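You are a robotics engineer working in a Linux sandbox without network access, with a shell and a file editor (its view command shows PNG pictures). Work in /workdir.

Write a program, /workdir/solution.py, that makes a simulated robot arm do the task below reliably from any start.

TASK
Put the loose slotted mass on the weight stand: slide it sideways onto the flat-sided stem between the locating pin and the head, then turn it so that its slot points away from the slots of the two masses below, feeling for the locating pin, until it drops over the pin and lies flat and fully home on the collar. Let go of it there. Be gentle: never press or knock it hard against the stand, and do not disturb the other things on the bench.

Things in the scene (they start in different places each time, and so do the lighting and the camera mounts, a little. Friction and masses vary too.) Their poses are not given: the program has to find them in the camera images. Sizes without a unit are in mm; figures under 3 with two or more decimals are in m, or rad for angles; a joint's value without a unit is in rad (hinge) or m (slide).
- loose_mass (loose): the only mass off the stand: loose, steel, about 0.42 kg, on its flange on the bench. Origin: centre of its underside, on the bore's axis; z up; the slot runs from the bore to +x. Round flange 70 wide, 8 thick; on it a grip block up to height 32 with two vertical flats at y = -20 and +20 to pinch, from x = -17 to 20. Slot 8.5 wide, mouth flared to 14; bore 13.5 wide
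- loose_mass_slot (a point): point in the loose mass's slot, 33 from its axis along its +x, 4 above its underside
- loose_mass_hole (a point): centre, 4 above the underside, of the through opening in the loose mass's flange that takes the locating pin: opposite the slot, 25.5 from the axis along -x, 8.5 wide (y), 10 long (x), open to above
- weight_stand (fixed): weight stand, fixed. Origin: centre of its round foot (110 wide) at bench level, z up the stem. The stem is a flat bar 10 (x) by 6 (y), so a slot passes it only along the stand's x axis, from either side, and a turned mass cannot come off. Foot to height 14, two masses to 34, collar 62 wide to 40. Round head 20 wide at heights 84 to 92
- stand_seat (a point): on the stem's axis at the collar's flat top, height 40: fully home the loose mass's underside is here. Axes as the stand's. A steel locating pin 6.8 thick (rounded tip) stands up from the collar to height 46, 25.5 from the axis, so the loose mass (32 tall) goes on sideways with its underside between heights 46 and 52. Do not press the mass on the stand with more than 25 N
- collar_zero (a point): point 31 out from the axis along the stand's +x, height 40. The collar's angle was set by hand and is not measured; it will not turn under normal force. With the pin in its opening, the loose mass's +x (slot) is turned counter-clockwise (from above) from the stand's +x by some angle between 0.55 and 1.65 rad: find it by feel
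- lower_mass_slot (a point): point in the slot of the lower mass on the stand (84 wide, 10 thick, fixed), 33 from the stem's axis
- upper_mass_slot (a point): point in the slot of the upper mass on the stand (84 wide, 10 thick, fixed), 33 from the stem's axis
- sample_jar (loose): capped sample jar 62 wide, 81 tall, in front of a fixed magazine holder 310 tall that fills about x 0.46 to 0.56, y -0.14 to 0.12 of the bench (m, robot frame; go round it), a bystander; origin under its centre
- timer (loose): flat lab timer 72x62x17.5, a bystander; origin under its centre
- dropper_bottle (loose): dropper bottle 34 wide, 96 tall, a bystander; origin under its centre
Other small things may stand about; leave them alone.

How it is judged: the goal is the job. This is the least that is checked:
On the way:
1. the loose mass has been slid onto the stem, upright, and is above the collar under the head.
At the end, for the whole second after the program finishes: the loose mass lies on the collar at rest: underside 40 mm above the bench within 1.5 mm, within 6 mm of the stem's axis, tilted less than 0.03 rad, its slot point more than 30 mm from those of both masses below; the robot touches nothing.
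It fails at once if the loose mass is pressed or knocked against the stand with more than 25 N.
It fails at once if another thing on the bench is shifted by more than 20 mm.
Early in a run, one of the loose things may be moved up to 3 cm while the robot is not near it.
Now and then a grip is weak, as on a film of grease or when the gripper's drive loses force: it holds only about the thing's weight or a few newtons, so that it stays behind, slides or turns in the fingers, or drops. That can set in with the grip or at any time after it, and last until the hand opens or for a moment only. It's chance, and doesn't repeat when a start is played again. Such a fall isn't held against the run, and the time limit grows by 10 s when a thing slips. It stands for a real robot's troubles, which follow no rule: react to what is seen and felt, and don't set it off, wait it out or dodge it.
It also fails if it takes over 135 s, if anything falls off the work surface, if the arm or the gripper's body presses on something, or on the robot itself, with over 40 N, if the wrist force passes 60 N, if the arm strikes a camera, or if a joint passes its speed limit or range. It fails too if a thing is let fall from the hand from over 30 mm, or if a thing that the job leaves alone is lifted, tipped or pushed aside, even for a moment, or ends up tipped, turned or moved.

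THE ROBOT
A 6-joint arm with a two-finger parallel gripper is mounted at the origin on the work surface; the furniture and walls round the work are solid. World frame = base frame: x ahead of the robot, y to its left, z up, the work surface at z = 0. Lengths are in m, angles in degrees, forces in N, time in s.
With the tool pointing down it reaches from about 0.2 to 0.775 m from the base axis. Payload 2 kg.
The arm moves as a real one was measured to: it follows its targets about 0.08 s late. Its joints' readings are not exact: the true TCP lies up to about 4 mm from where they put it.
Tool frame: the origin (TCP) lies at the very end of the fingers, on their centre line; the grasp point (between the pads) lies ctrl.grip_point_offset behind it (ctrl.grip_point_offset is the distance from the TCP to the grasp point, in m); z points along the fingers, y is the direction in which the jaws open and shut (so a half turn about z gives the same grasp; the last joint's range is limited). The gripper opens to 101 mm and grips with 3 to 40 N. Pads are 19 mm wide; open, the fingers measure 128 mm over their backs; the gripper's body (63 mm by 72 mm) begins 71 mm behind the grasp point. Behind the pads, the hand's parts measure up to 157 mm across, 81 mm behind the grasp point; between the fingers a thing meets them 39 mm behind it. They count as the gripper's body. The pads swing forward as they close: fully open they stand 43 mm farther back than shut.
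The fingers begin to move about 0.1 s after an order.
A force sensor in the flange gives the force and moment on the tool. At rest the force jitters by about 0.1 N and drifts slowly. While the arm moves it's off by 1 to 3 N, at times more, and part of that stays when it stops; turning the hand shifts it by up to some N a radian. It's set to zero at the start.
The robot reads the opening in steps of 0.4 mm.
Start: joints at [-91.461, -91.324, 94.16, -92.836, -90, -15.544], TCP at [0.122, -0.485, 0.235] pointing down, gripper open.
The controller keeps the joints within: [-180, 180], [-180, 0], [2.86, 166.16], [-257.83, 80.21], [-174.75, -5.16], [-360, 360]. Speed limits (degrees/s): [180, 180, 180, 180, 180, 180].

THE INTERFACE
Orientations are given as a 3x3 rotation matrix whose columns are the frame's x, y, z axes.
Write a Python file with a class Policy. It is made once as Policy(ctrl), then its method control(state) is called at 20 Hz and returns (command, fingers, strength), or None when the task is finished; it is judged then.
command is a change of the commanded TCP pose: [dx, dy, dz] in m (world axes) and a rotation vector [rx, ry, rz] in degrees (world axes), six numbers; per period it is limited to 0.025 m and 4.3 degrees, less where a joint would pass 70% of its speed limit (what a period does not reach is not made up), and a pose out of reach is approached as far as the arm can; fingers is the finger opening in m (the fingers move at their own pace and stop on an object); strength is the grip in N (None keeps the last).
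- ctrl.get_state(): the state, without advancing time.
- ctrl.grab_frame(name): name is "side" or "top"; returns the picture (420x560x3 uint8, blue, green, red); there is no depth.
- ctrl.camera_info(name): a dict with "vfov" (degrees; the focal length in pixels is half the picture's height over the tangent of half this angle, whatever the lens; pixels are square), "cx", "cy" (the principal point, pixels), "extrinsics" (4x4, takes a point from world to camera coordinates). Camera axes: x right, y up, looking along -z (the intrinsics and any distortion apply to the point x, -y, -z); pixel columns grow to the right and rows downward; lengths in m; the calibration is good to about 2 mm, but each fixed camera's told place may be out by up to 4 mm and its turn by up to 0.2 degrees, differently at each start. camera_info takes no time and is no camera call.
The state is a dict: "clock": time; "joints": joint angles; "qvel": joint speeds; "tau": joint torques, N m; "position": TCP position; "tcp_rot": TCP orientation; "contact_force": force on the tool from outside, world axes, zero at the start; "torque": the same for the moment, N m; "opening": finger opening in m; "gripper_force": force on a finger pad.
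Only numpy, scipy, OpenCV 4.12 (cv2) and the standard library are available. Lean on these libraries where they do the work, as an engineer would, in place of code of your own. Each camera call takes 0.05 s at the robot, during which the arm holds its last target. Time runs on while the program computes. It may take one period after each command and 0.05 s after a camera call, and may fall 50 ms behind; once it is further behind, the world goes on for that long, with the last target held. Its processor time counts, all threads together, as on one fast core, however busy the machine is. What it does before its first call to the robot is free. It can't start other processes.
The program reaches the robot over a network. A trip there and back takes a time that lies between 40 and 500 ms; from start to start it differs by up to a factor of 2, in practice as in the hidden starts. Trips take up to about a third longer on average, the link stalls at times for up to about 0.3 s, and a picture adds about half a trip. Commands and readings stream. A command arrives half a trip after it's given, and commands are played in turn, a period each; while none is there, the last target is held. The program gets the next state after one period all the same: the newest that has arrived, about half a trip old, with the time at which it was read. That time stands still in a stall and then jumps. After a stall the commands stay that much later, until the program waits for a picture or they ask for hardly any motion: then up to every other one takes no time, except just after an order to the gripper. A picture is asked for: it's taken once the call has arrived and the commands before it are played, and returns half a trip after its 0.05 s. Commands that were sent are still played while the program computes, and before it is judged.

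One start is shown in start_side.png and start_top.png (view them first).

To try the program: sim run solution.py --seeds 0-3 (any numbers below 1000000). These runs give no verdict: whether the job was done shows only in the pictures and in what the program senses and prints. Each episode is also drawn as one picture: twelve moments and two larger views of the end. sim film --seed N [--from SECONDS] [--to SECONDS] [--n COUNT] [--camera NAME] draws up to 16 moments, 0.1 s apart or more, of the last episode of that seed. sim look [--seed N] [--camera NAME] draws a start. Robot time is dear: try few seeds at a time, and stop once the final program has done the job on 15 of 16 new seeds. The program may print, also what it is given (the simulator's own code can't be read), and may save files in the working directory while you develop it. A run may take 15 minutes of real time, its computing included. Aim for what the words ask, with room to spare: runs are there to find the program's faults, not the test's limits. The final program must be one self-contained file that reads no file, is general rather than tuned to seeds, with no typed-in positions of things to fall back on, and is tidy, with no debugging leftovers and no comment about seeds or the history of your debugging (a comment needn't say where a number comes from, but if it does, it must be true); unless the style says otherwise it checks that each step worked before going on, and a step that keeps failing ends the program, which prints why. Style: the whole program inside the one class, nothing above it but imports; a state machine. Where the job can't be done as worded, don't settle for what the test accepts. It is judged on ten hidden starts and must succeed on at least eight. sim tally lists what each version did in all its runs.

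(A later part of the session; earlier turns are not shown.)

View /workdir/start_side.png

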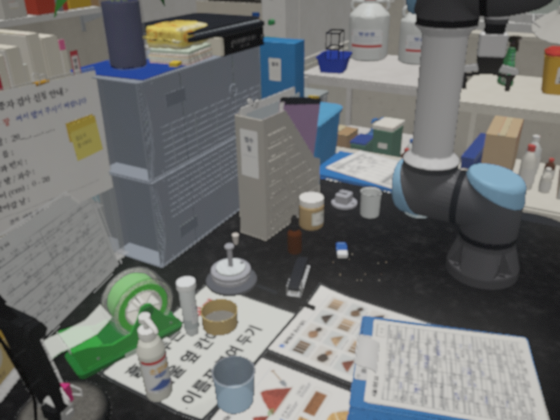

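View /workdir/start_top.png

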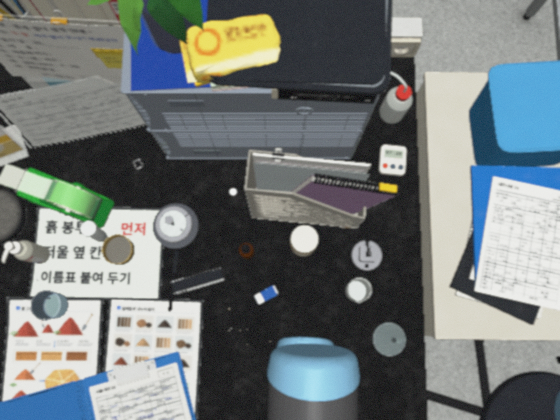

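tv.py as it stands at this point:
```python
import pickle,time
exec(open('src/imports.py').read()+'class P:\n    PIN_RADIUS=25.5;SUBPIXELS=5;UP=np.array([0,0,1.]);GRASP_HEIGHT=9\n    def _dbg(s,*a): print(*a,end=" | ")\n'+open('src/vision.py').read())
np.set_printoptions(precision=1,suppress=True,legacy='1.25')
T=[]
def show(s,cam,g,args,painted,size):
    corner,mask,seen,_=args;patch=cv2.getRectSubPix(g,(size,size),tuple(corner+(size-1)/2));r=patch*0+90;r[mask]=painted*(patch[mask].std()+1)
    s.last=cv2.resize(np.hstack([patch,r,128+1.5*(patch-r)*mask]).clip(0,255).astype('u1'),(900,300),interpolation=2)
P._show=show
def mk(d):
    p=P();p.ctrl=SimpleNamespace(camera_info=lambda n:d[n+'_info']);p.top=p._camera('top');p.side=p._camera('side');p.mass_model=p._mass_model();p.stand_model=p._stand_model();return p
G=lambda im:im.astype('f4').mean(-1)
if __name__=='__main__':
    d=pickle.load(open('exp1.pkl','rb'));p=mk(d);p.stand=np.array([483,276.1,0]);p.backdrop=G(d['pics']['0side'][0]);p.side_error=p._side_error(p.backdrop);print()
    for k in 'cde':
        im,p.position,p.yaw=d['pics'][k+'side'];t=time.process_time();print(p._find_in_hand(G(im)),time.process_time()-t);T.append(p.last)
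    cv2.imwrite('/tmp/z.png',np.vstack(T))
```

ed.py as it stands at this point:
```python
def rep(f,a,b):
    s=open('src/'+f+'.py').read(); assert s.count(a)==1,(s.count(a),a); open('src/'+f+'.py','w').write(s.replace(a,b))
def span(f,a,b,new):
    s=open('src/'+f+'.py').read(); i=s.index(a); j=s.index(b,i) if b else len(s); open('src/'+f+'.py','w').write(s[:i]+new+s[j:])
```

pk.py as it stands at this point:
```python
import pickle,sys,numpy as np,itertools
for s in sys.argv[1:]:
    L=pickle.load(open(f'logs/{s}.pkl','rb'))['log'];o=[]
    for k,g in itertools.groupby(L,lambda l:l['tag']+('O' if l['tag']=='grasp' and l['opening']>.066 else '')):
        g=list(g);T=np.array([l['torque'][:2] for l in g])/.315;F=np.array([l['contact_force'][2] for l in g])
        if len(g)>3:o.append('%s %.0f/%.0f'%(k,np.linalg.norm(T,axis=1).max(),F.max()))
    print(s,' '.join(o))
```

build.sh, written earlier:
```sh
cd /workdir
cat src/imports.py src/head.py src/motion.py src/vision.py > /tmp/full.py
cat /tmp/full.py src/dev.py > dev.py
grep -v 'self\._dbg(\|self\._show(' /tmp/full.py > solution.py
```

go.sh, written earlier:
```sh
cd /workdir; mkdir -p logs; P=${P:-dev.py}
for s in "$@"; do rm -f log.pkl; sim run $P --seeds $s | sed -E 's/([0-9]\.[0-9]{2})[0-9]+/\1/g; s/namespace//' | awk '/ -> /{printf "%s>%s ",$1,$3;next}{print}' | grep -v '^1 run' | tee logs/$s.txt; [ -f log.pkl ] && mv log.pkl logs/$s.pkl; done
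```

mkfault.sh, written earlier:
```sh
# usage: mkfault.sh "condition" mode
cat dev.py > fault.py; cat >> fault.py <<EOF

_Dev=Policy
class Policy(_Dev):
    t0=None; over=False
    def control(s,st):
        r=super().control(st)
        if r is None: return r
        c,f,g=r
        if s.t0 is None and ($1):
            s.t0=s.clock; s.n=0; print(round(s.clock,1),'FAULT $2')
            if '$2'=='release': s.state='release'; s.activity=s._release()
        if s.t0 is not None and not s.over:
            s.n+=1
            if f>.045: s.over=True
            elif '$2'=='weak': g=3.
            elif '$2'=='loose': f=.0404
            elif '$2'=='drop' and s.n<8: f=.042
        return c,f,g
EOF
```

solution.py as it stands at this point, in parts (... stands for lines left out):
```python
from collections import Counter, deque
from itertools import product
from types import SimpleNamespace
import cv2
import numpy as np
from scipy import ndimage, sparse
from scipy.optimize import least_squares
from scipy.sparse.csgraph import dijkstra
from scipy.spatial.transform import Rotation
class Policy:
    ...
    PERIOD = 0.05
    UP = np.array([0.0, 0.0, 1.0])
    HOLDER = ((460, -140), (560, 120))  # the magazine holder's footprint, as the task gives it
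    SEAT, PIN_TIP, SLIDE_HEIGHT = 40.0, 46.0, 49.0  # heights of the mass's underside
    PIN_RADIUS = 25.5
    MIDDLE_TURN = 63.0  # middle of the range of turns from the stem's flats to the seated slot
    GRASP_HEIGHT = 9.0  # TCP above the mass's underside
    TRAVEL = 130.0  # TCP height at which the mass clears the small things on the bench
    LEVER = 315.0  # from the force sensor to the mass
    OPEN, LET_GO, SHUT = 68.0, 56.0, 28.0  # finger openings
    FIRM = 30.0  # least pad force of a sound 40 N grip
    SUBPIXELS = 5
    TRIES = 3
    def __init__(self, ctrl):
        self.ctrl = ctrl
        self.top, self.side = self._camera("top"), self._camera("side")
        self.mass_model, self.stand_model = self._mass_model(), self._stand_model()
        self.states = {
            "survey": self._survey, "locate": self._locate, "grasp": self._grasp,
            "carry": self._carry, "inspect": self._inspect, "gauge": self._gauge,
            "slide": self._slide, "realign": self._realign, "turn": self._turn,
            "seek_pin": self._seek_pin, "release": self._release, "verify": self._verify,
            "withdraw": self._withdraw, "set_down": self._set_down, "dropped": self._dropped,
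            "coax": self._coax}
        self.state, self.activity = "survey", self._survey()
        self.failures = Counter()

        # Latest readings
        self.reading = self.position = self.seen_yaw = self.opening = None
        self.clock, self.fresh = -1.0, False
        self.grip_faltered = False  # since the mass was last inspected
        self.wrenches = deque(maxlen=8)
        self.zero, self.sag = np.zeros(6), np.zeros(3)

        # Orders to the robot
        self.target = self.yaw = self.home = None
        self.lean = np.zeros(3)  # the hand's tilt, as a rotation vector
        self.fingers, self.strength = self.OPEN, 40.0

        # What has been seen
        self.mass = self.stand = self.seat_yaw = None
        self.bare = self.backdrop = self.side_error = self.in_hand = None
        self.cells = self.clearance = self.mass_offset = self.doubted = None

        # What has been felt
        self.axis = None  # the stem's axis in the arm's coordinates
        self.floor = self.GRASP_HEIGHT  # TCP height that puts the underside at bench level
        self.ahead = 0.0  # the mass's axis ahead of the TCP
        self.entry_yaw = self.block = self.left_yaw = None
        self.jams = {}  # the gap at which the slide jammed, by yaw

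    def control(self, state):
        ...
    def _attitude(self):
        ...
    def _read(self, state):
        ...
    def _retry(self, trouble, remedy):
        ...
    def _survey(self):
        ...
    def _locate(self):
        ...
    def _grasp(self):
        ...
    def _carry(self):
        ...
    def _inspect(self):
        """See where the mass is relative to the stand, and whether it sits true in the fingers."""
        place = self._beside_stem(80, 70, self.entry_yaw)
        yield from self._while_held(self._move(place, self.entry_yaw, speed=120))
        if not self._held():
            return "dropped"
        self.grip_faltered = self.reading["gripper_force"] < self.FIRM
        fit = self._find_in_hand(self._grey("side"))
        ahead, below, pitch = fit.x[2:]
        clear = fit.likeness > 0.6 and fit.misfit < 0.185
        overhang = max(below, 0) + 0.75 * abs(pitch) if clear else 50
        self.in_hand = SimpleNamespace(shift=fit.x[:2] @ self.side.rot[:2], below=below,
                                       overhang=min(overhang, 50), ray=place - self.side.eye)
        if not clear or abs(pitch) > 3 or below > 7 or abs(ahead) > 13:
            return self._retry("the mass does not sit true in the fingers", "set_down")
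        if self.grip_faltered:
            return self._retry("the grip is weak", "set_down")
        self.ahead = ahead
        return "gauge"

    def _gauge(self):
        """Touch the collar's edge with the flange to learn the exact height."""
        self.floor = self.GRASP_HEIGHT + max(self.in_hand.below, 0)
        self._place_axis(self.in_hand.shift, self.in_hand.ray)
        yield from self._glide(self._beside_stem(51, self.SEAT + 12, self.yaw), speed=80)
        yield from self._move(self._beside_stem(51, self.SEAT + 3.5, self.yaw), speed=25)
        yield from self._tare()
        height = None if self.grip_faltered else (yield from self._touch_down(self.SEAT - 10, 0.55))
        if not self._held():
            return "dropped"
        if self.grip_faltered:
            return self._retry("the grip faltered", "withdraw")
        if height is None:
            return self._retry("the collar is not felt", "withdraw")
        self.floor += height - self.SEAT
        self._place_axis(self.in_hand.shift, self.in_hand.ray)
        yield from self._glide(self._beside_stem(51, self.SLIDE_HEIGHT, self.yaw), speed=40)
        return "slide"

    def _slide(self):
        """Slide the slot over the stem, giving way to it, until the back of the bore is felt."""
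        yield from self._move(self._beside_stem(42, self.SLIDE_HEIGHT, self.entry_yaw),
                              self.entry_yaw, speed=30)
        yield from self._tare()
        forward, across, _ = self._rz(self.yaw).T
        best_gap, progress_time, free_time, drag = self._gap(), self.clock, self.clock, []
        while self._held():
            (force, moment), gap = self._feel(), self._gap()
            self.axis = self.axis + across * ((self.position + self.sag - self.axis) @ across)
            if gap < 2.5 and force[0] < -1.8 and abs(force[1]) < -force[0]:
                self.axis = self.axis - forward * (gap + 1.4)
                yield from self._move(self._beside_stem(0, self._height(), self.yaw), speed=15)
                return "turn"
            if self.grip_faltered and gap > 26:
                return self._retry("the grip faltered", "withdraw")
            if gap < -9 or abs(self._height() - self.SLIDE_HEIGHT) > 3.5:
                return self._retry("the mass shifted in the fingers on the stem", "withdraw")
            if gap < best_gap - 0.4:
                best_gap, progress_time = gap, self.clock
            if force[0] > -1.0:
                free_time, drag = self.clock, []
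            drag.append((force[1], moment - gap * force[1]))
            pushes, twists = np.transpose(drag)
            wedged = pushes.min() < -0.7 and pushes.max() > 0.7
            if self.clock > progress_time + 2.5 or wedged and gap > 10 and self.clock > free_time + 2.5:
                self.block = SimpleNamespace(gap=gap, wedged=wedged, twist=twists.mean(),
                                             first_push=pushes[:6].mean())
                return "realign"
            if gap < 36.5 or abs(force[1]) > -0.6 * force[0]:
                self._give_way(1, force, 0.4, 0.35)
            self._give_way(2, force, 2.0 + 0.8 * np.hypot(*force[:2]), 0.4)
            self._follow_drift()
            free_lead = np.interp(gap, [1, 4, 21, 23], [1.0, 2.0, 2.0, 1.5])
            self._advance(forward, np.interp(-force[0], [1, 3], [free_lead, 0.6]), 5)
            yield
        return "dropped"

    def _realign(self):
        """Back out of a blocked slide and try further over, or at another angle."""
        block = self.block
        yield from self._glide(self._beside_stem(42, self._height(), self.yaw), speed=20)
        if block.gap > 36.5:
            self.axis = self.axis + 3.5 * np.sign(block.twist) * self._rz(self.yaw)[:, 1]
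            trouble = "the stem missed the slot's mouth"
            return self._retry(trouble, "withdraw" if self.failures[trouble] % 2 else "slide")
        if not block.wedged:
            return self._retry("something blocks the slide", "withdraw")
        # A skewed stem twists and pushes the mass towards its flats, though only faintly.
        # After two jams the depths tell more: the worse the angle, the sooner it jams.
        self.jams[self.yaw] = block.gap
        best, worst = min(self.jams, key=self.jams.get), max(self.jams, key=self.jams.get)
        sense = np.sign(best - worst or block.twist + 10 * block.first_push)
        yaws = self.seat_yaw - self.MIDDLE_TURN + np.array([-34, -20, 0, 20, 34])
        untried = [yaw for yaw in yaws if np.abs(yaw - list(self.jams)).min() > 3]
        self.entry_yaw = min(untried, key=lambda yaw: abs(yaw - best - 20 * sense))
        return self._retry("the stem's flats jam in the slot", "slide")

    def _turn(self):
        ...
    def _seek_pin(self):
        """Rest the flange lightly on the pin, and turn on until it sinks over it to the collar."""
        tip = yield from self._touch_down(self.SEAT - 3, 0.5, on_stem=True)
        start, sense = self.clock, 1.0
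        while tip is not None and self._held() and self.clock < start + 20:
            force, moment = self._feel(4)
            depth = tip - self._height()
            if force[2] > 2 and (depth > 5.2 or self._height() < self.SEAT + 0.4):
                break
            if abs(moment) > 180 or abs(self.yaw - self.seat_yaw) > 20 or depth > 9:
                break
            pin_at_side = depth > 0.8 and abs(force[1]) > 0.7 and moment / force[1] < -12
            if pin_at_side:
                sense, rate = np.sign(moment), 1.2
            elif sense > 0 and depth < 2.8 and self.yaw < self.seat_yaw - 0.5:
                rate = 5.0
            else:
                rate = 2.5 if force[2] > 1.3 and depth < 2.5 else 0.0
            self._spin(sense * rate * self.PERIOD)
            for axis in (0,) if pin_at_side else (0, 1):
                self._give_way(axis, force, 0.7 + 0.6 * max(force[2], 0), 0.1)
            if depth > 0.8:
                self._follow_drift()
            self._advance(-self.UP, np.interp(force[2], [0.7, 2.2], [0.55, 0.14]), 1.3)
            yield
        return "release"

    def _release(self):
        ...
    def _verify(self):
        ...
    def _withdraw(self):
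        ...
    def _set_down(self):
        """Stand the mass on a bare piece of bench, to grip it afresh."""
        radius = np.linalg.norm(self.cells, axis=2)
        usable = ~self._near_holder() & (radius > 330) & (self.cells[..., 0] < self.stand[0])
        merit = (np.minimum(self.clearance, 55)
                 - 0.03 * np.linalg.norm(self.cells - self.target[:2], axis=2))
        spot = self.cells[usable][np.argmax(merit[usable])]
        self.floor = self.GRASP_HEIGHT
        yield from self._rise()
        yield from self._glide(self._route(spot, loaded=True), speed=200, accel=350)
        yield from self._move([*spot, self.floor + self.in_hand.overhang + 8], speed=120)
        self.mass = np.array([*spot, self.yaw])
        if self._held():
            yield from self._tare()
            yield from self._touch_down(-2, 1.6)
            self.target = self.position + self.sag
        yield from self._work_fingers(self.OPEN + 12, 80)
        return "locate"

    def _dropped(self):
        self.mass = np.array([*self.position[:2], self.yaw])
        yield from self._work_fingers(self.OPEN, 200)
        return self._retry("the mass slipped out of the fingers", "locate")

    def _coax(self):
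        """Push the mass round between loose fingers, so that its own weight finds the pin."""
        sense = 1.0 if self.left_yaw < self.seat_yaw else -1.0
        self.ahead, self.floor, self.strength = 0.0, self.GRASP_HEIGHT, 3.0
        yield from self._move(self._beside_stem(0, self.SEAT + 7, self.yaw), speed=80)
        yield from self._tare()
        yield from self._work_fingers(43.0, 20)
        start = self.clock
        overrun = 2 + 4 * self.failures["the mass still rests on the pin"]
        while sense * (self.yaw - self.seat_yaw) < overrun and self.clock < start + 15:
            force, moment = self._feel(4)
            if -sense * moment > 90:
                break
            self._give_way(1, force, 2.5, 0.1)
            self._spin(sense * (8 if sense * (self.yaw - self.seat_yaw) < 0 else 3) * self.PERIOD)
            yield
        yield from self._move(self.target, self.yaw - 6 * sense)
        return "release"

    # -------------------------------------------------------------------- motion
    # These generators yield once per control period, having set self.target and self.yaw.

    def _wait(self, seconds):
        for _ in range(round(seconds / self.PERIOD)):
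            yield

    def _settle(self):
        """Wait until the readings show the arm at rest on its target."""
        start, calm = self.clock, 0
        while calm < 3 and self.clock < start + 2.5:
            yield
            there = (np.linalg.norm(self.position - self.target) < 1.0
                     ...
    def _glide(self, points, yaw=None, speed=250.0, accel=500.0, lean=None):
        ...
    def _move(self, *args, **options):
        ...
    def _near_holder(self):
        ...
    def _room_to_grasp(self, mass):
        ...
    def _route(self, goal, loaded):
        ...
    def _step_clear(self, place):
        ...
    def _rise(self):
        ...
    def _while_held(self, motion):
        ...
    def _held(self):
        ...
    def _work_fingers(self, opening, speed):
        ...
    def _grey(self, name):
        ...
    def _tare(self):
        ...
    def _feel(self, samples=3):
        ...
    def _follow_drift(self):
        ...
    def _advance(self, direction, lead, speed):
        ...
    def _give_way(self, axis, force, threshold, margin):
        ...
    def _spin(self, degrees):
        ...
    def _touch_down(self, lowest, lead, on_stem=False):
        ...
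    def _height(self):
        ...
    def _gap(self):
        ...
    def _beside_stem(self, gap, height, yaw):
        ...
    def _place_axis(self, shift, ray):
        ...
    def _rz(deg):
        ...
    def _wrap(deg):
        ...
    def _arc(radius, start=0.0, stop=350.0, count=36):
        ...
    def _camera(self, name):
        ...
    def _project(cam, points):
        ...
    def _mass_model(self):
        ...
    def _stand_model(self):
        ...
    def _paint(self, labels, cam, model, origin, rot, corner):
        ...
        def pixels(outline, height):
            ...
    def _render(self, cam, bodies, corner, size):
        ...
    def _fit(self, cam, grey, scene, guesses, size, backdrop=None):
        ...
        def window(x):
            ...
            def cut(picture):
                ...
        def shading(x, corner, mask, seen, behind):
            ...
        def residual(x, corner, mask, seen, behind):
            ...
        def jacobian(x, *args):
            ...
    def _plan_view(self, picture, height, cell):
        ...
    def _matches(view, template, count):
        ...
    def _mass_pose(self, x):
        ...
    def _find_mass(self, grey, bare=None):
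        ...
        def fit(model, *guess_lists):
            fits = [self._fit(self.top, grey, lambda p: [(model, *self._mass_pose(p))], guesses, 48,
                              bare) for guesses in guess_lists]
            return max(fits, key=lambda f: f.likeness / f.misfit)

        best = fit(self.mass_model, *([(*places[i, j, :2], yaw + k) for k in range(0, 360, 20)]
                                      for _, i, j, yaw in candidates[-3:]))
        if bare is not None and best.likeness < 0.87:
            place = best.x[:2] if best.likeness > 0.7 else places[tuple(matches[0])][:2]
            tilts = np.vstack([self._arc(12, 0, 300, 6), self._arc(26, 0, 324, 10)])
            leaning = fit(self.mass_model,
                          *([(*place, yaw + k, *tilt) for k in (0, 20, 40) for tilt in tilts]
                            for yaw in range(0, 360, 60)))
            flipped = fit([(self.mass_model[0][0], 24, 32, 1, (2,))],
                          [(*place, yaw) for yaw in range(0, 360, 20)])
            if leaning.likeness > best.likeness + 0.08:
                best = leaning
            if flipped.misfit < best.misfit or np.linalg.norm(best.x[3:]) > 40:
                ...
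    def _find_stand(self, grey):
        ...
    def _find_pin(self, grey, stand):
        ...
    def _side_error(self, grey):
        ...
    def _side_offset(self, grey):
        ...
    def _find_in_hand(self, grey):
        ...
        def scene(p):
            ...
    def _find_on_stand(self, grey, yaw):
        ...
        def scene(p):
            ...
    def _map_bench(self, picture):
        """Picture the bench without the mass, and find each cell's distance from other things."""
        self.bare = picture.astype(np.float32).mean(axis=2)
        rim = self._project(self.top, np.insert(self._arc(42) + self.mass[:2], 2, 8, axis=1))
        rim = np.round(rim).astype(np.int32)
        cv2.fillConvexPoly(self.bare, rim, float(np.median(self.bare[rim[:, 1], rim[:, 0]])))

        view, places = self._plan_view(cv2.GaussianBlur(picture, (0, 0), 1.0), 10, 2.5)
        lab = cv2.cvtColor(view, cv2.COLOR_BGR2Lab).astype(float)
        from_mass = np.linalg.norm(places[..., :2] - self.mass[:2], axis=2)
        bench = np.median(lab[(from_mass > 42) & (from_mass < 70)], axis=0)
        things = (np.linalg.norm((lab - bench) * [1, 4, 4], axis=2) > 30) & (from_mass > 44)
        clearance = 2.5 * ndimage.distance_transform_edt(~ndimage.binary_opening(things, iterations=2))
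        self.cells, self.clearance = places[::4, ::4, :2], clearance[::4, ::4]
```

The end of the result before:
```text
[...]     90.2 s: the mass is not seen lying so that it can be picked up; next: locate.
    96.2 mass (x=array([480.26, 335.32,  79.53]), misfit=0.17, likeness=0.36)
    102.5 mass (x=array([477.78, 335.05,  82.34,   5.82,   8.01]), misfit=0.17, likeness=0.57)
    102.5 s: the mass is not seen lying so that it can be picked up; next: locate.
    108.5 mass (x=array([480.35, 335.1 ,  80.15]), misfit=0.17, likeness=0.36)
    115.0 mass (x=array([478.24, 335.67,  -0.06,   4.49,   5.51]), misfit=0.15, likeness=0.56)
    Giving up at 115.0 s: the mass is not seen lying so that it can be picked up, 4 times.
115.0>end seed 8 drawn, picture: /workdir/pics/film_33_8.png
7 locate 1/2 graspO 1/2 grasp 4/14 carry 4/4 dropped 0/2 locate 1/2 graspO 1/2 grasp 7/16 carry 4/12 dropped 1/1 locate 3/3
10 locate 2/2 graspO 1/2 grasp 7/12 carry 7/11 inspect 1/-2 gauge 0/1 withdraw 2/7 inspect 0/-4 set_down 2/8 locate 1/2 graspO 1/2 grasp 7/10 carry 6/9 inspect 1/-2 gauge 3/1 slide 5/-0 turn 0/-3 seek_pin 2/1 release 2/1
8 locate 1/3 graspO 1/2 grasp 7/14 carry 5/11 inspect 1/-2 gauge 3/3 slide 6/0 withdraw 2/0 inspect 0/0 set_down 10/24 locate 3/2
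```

```bash
cd /workdir; python3 - <<'E'
import pickle,cv2,numpy as np
T=[]
for s in (7,8):
    d=pickle.load(open(f'logs/{s}.pkl','rb'));P=[p for p in d['pics'] if p[1]=='top']
    T.append(cv2.resize(P[-1][2][160:340,120:300],(450,450),interpolation=2))
for n in ('31_7','33_8'):
    f=cv2.imread(f'pics/film_{n}.png');T.append(cv2.resize(f[850:1050,780:980],(450,450),interpolation=2))
cv2.imwrite('/tmp/z.png',np.hstack(T))
E
python3 plot.py logs/8.pkl 34 44; cp /tmp/p.png /tmp/p0.png; python3 plot.py logs/10.pkl 79 104
```

View /tmp/z.png

View /tmp/p0.png

View /tmp/p.png

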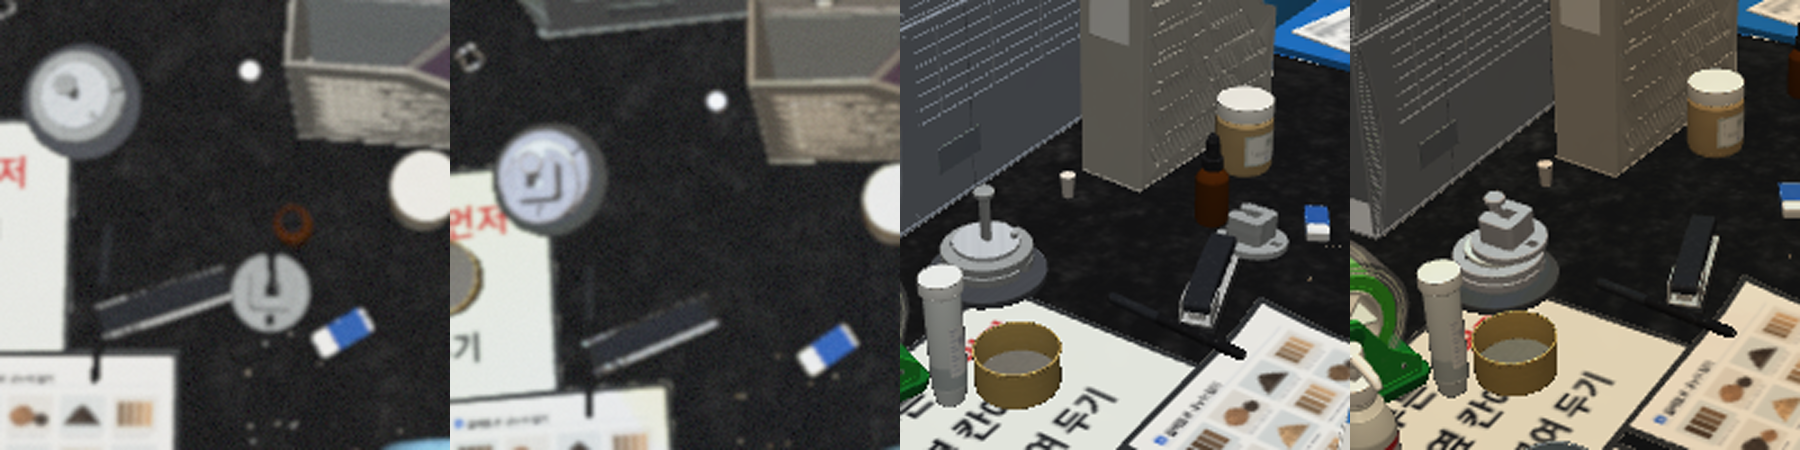

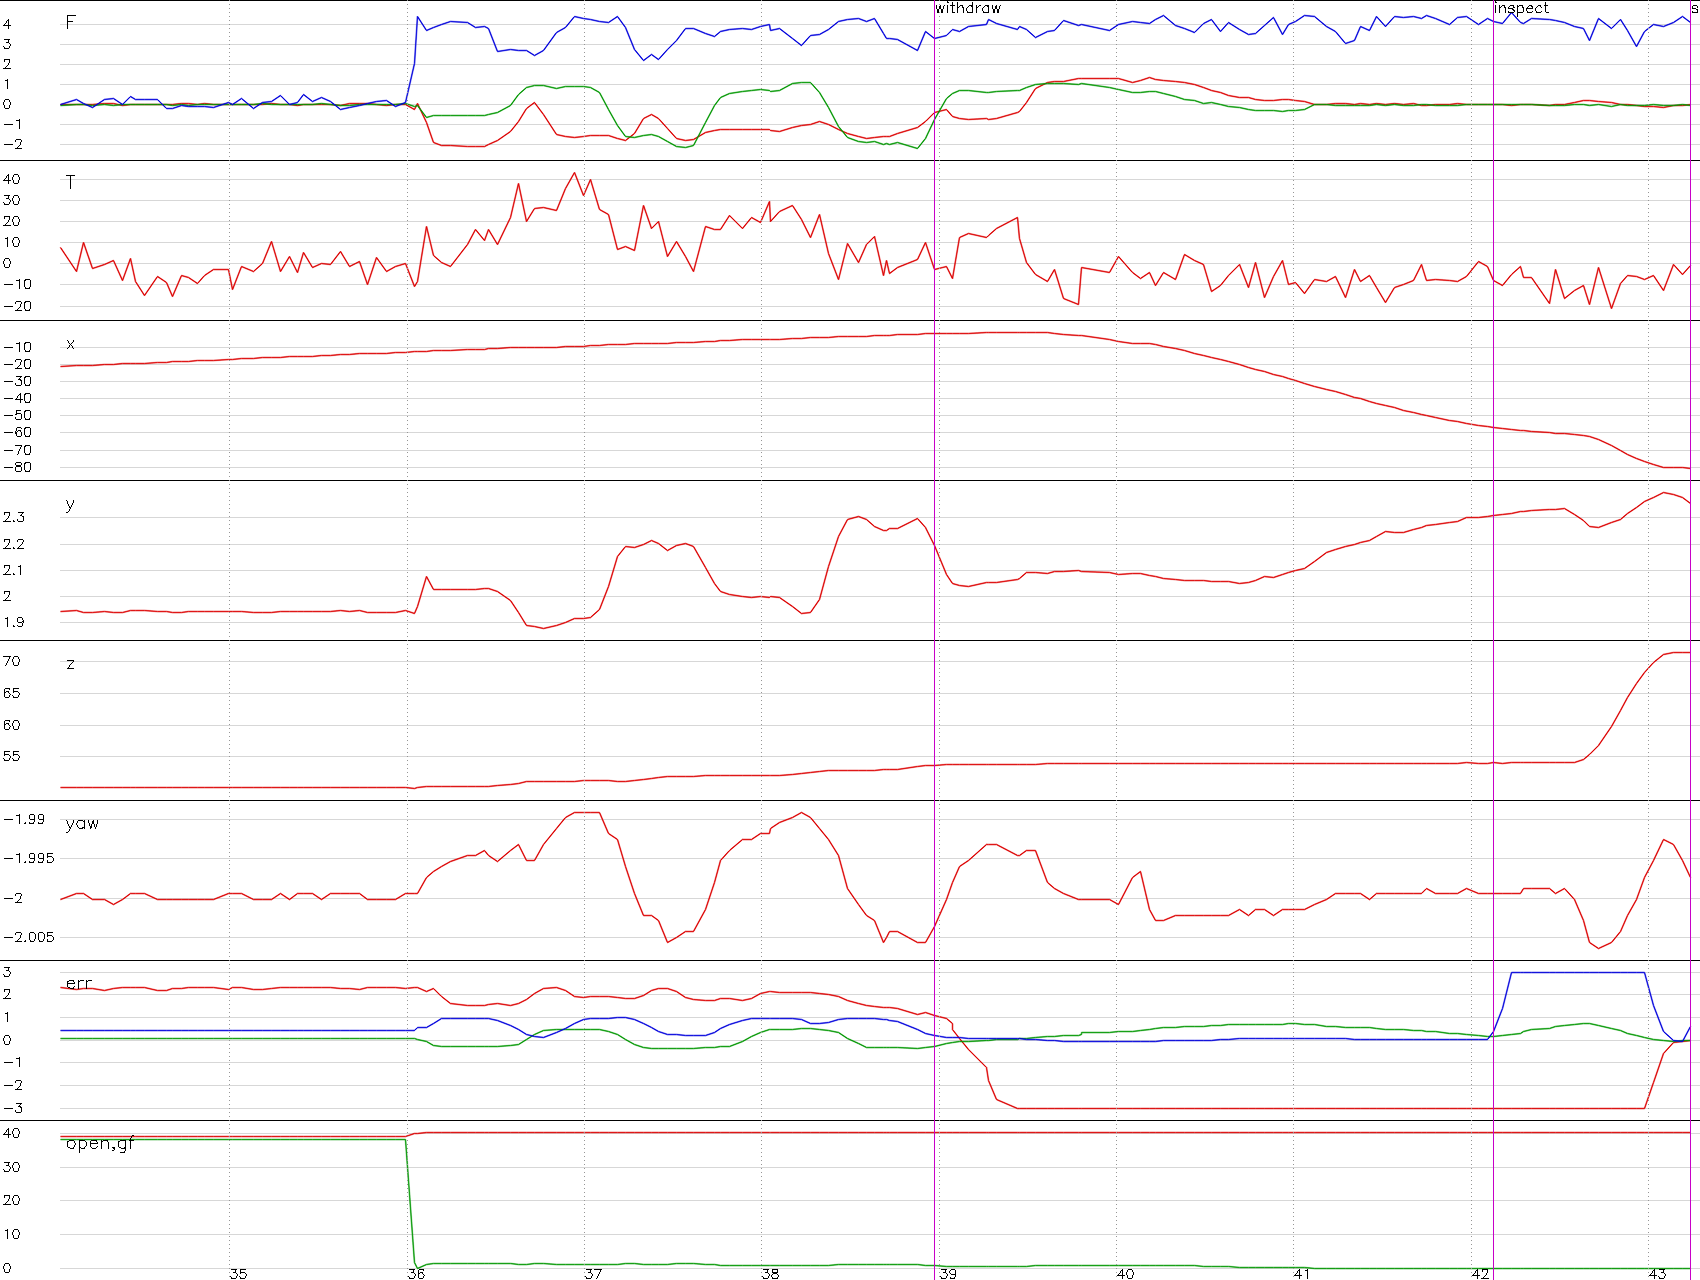

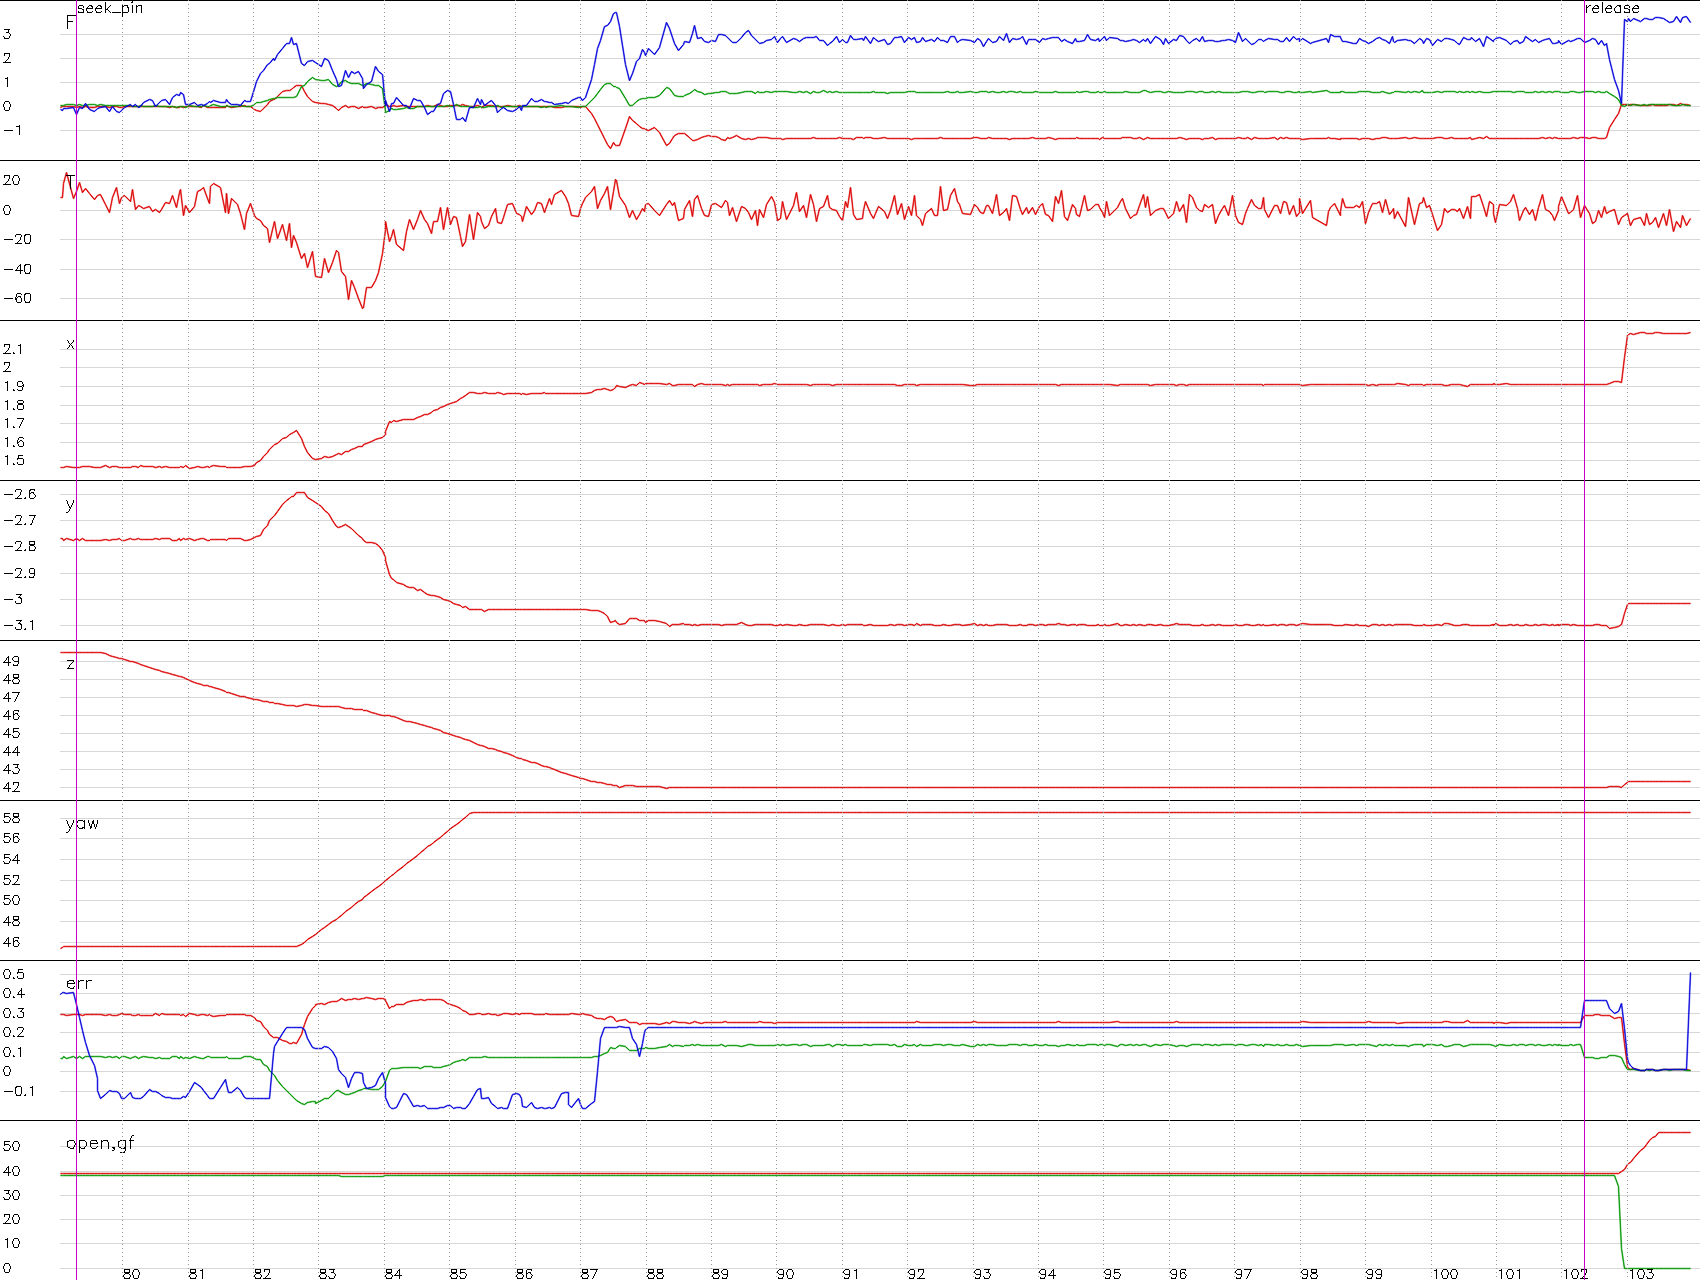

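```bash
cd /workdir; grep lean logs/7.txt | head -2; cat > t3.py <<'E'
from tv import *
for l in pickle.load(open('logs/8.pkl','rb'))['log'][::4]:
    if l['tag']=='set_down' and l['contact_force'][2]>4: print(l['clock'],l['position']*1e3,l['contact_force'],l['opening'])
for s in (7,8,10,11,0,6):
    d=pickle.load(open(f'logs/{s}.pkl','rb'));p=mk(d);im=d['pics'][0][2];p._dbg=lambda *a:0;p.mass=p._find_mass(G(im))
    lab=cv2.cvtColor(cv2.GaussianBlur(im.astype('f4')/255,(0,0),1.5),cv2.COLOR_BGR2Lab)
    v,pl=p._plan_view(lab,10,2.5);fm=np.linalg.norm(pl[...,:2]-p.mass[:2],axis=2);b=np.median(v[(fm>42)&(fm<70)],0)
    c=np.linalg.norm((v-b)[...,1:],axis=2);p._map_bench(im)
    I=np.hstack([x[50:200,240:370][::-1,::-1] for x in (c*70,abs(v-b)[...,0]*16)])
    T.append(cv2.resize(I.clip(0,255).astype('u1'),None,fx=2.3,fy=2.3))
cv2.imwrite('/tmp/z.png',np.vstack([np.hstack(T[:3]),np.hstack(T[3:])]))
E
python3 t3.py
```

View /tmp/z.png

```text
32.5>locate     34.7 lean? (x=array([336.76, 144.9 ,  -1.61]), misfit=0.15, likeness=0.83) namespace(x=array([336.92, 145.19,  -0.83,   6.78, -10.34]), misfit=0.14, likeness=0.90) namespace(x=array([335.2 , 143.76,  -1.19]), misfit=0.14, likeness=0.85)
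    40.7 lean? (x=array([336.59, 144.72,  -1.1 ]), misfit=0.13, likeness=0.85) namespace(x=array([336.95, 145.17,  -1.15,   7.59, -10.23]), misfit=0.12, likeness=0.89) namespace(x=array([335.2 , 143.8 ,  -1.01]), misfit=0.12, likeness=0.84)
67.175 [390.1 260.    6.9] [ 3.8 -0.8  6.4] 0.04047
67.3917 [390.2 260.1   6.6] [-1.3 -3.7 18.4] 0.04047
67.5833 [390.2 260.1   6.7] [ 0.7 -2.9 10.7] 0.04047
```

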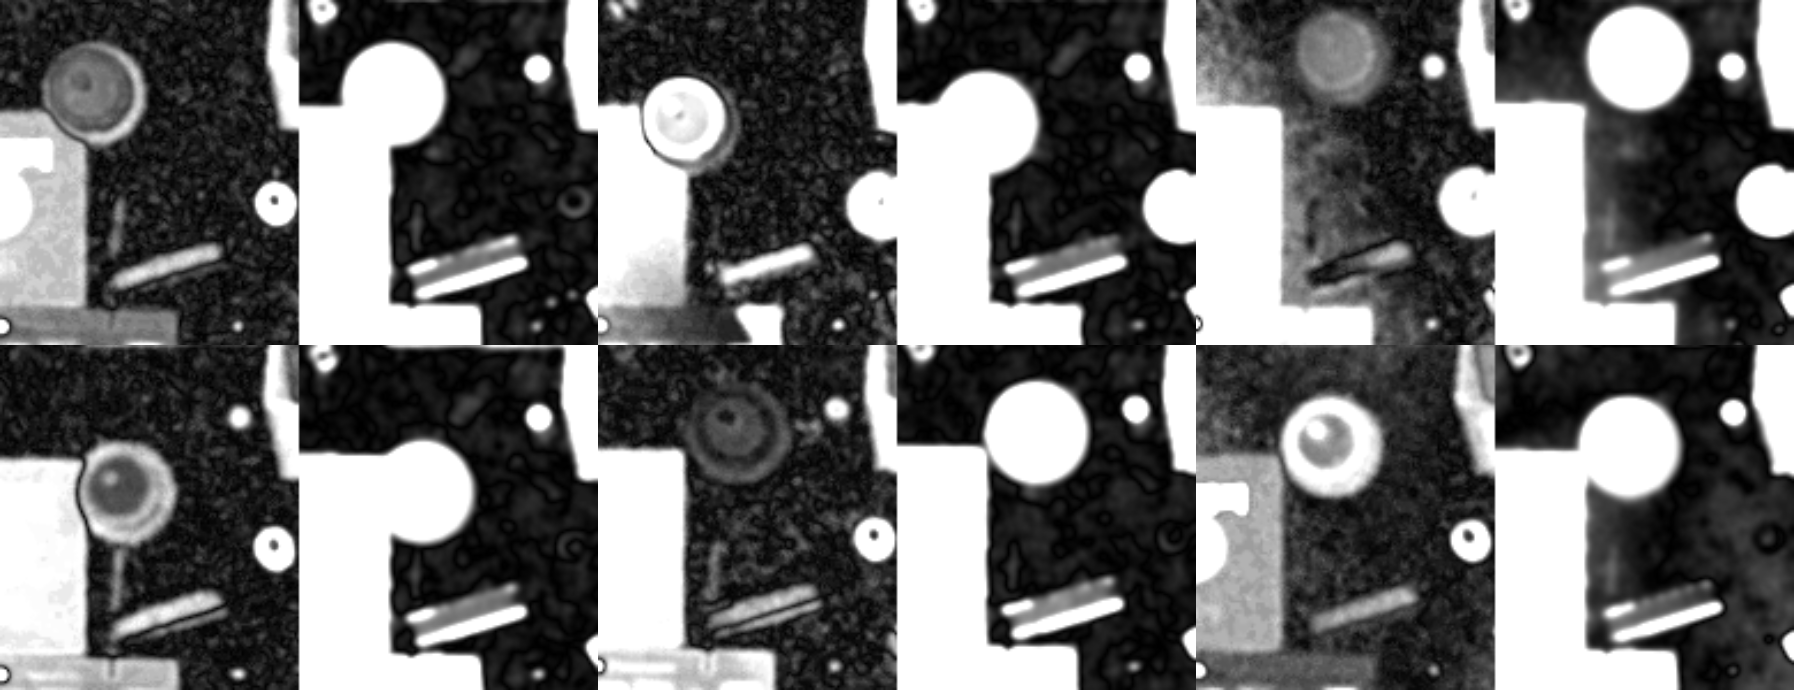

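```bash
cd /workdir; python3 - <<'E'
from ed import *
rep('vision','best.likeness + 0.08','best.likeness + 0.03')
rep('vision','flipped.misfit < best.misfit','flipped.misfit < 0.9 * best.misfit')
rep('vision','axis=2) > 30)','axis=2) > 22)')
rep('head','np.minimum(self.clearance, 55)','np.minimum(self.clearance, 80)')
rep('head','- 0.03 * np.linalg','- 0.05 * np.linalg')
span('head','    def _slide(','        forward, across','''    def _line_up(self):
        """Hold the slot's mouth in front of the stem, midway between the pin and the head."""
        yield from self._move(self._beside_stem(42, self.SLIDE_HEIGHT, self.entry_yaw),
                              self.entry_yaw, speed=30)
        yield from self._tare()
        return "slide"

    def _slide(self):
        """Slide the slot over the stem, giving way to it, until the back of the bore is felt."""
''')
rep('head','''speed=40)
        return "slide"''','''speed=40)
        return "line_up"''')
rep('head','% 2 else "slide")','% 2 else "line_up")')
rep('head','jam in the slot", "slide")','jam in the slot", "line_up")')
span('head','            "slide": self._slide','        self.state, self.activity','''            "line_up": self._line_up, "slide": self._slide, "realign": self._realign,
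            "turn": self._turn, "seek_pin": self._seek_pin, "release": self._release,
            "verify": self._verify, "withdraw": self._withdraw, "set_down": self._set_down,
            "dropped": self._dropped, "regrip": self._regrip, "coax": self._coax}
''')
rep('head','''            if self.grip_faltered and gap > 26:
                return self._retry("the grip faltered", "withdraw")
''','')
rep('head','''            if gap < 2.5 and force''','''            if self.grip_faltered:
                return self._retry("the grip faltered", "withdraw" if gap > 24 else "regrip")
            if gap < 24 and force[2] > 1.8 + 0.8 * np.hypot(*force[:2]):
                return self._retry("the mass has sunk onto the pin", "regrip")
            if gap < 2.5 and force''')
rep('head','''    def _coax(self):''','''    def _regrip(self):
        """Grip the mass afresh where it rests, part way onto the stem, and lift it off the pin."""
        self.target = self.position + self.sag
        self.fingers = self.opening - 2
        yield from self._work_fingers(self.LET_GO, 50)
        yield from self._glide([*self.target[:2], self.floor + self.SLIDE_HEIGHT - 4], speed=30)
        self.fingers, self.strength, start = 45.0, 5.0, self.clock
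        while self.clock < start + 2.5:
            self.fingers = max(self.fingers - 0.4, self.SHUT)
            self._give_way(1, self._feel()[0], 1.5, 0.0)
            yield
        self.strength = 10.0
        yield from self._move(self.target + 4 * self.UP, speed=5)
        for self.strength in np.linspace(10, 40, 8):
            yield
        yield from self._work_fingers(self.SHUT, 50)
        self.grip_faltered = False
        return "slide"

    def _coax(self):''')
rep('head','''        start, sense = self.clock, 1.0
        while tip is not None and self._held() and self.clock < start + 20:
''','''        deadline, sense, deepest, progress_time = self.clock + 20, 1.0, 0.0, self.clock
        while tip is not None and self._held() and self.clock < min(deadline, progress_time + 2):
''')
rep('head','abs(moment) > 180','abs(moment) > 150')
rep('head','''                rate = 2.5 if force[2] > 1.3 and depth < 2.5 else 0.0
''','''                rate = 2.5 if force[2] > 1.3 and depth < 2.5 and not self.grip_faltered else 0.0
            if rate or depth > deepest + 0.3:
                deepest, progress_time = max(depth, deepest), self.clock
''')
rep('motion','''    def _wait(self, seconds):
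        for _ in range(round(seconds / self.PERIOD)):
            yield

''','')
E
sh build.sh; F=' 0.0 \|printed\|lean?'
sh mkfault.sh "s.state=='carry' and s.position[1]>0" drop; P=fault.py sh go.sh 7 | grep -v "$F"
sh mkfault.sh "s.state=='slide' and s._gap()<14" loose; P=fault.py sh go.sh 8 | grep -v "$F"
sh mkfault.sh "s.state=='turn' and s.yaw>s.entry_yaw+10" loose; P=fault.py sh go.sh 12 | grep -v "$F"; python3 pk.py 7 8 12;  python3 plot.py logs/8.pkl 34 80
```

View /tmp/p.png

```text
seed 7: ran (56.52 s, 4.47 s of it while the program computed)
  peaks (forces smoothed over 0.04 s; joint_speed as a share of its limit): {'wrist_N': 54.77, 'joint_speed': 0.32}
0.0>locate     6.3 mass (x=array([ 377.1 , -187.64,   33.16]), misfit=0.12, likeness=0.95)
6.3>grasp     10.0 side offset (x=array([ 1.64, -0.48]), misfit=0.18, likeness=0.71)
14.5>carry     18.0 FAULT drop
18.9>dropped     20.1 s: the mass slipped out of the fingers; next: locate.
20.1>locate     22.3 mass (x=array([333.62, 135.23,  -0.5 ]), misfit=0.12, likeness=0.96)
22.3>grasp     25.8 side offset (x=array([ 0.68, -0.28]), misfit=0.15, likeness=0.90)
    28.1 s: the fingers met something on the way down; next: locate.
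28.1>locate     31.1 mass (x=array([333.56, 135.02,  -0.22]), misfit=0.11, likeness=0.97)
31.1>grasp     34.8 side offset (x=array([ 0.47, -0.3 ]), misfit=0.15, likeness=0.89)
    37.1 s: the fingers met something on the way down; next: locate.
37.1>locate     40.1 mass (x=array([333.55, 135.01,  -0.16]), misfit=0.11, likeness=0.97)
40.1>grasp     43.7 side offset (x=array([ 0.45, -0.3 ]), misfit=0.15, likeness=0.88)
    46.0 s: the fingers met something on the way down; next: locate.
46.0>locate     49.0 mass (x=array([333.55, 135.05,  -0.15]), misfit=0.11, likeness=0.96)
49.0>grasp     52.5 side offset (x=array([ 0.55, -0.28]), misfit=0.15, likeness=0.88)
    Giving up at 54.8 s: the fingers met something on the way down, 4 times.
54.8>end seed 7 drawn, picture: /workdir/pics/film_34_7.png
seed 8: ran (68.63 s, 3.14 s of it while the program computed)
  peaks (forces smoothed over 0.04 s; joint_speed as a share of its limit): {'wrist_N': 13.31, 'joint_speed': 0.29}
0.0>locate     6.0 mass (x=array([409.99, 118.27, -16.91]), misfit=0.11, likeness=0.96)
6.0>grasp     9.6 side offset (x=array([-0.06,  0.55]), misfit=0.14, likeness=0.93)
14.1>carry 17.2>inspect     18.6 in hand (x=array([ 2.32,  1.  ,  1.71, -1.47, -0.87]), misfit=0.14, likeness=0.92)
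18.6>gauge     24.4 floor 10.44 axis [1.58 4.47 0.  ]
24.8>line_up 26.1>slide     35.7 FAULT loose
    36.2 s: the grip faltered; next: regrip.
36.2>regrip 43.3>slide     49.2 bore -3.22 [-2.1  -0.26  1.12] [1.52 2.69 0.  ]
50.0>turn 54.7>seek_pin     57.1 tip 46.96
    63.2 sunk 41.74 -0.41 (array([-0.67,  0.61,  2.39]), 18.37)
63.2>release 66.5>verify     66.6 on stand (x=array([0.02, 0.04]), misfit=0.16, likeness=0.92)
    Done at 66.6 s: the mass lies flat on the collar.
66.6>end seed 8 drawn, picture: /workdir/pics/film_35_8.png
seed 12: ran (80.57 s, 3.29 s of it while the program computed)
  peaks (forces smoothed over 0.04 s; joint_speed as a share of its limit): {'wrist_N': 12.98, 'joint_speed': 0.26}
0.0>locate     5.9 mass (x=array([ 374.88, -172.65,   -3.95]), misfit=0.11, likeness=0.94)
5.9>grasp     9.9 side offset (x=array([-1.71,  0.69]), misfit=0.19, likeness=0.75)
14.8>carry 20.3>inspect     22.0 in hand (x=array([-0.05, -0.12,  1.05, -2.66, -1.56]), misfit=0.14, likeness=0.95)
22.0>gauge     28.6 floor 10.63 axis [-0.46  1.12  0.  ]
29.0>line_up 30.6>slide     41.0 block (gap=22.51, wedged=True, twist=13.57, first_push=1.17) [-1.43 -1.67  0.13]
41.0>realign     42.7 s: the stem's flats jam in the slot; next: line_up.
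42.7>line_up 44.6>slide     65.3 bore -4.18 [-1.86 -0.34  0.82] [-1.22 -0.66  0.  ]
66.3>turn     67.5 FAULT loose
69.8>seek_pin     69.8 tip 49.28
    74.4 sunk 49.85 -0.47 (array([-0.23, -1.51,  3.13]), -18.27)
74.4>release 78.1>verify     78.1 on stand (x=array([0.29, 0.49]), misfit=0.15, likeness=0.92)
    Done at 78.1 s: the mass lies flat on the collar.
78.1>end seed 12 drawn, picture: /workdir/pics/film_36_12.png
7 locate 1/2 graspO 1/2 grasp 4/12 carry 3/11 dropped 1/2 locate 1/1 graspO 1/2 locate 16/52 graspO 1/3 locate 12/41 graspO 1/2 locate 12/43 graspO 1/2
8 locate 1/2 graspO 1/2 grasp 5/11 carry 5/11 inspect 1/-3 gauge 3/3 line_up 1/-2 slide 6/-3 regrip 3/3 slide 7/-0 turn 0/-4 seek_pin 2/-0 release 3/2
12 locate 1/2 graspO 1/2 grasp 4/12 carry 4/12 inspect 0/-2 gauge 2/1 line_up 2/2 slide 5/-3 realign 2/-3 line_up 0/-3 slide 7/-0 turn 1/1 seek_pin 3/-0 release 1/1
```

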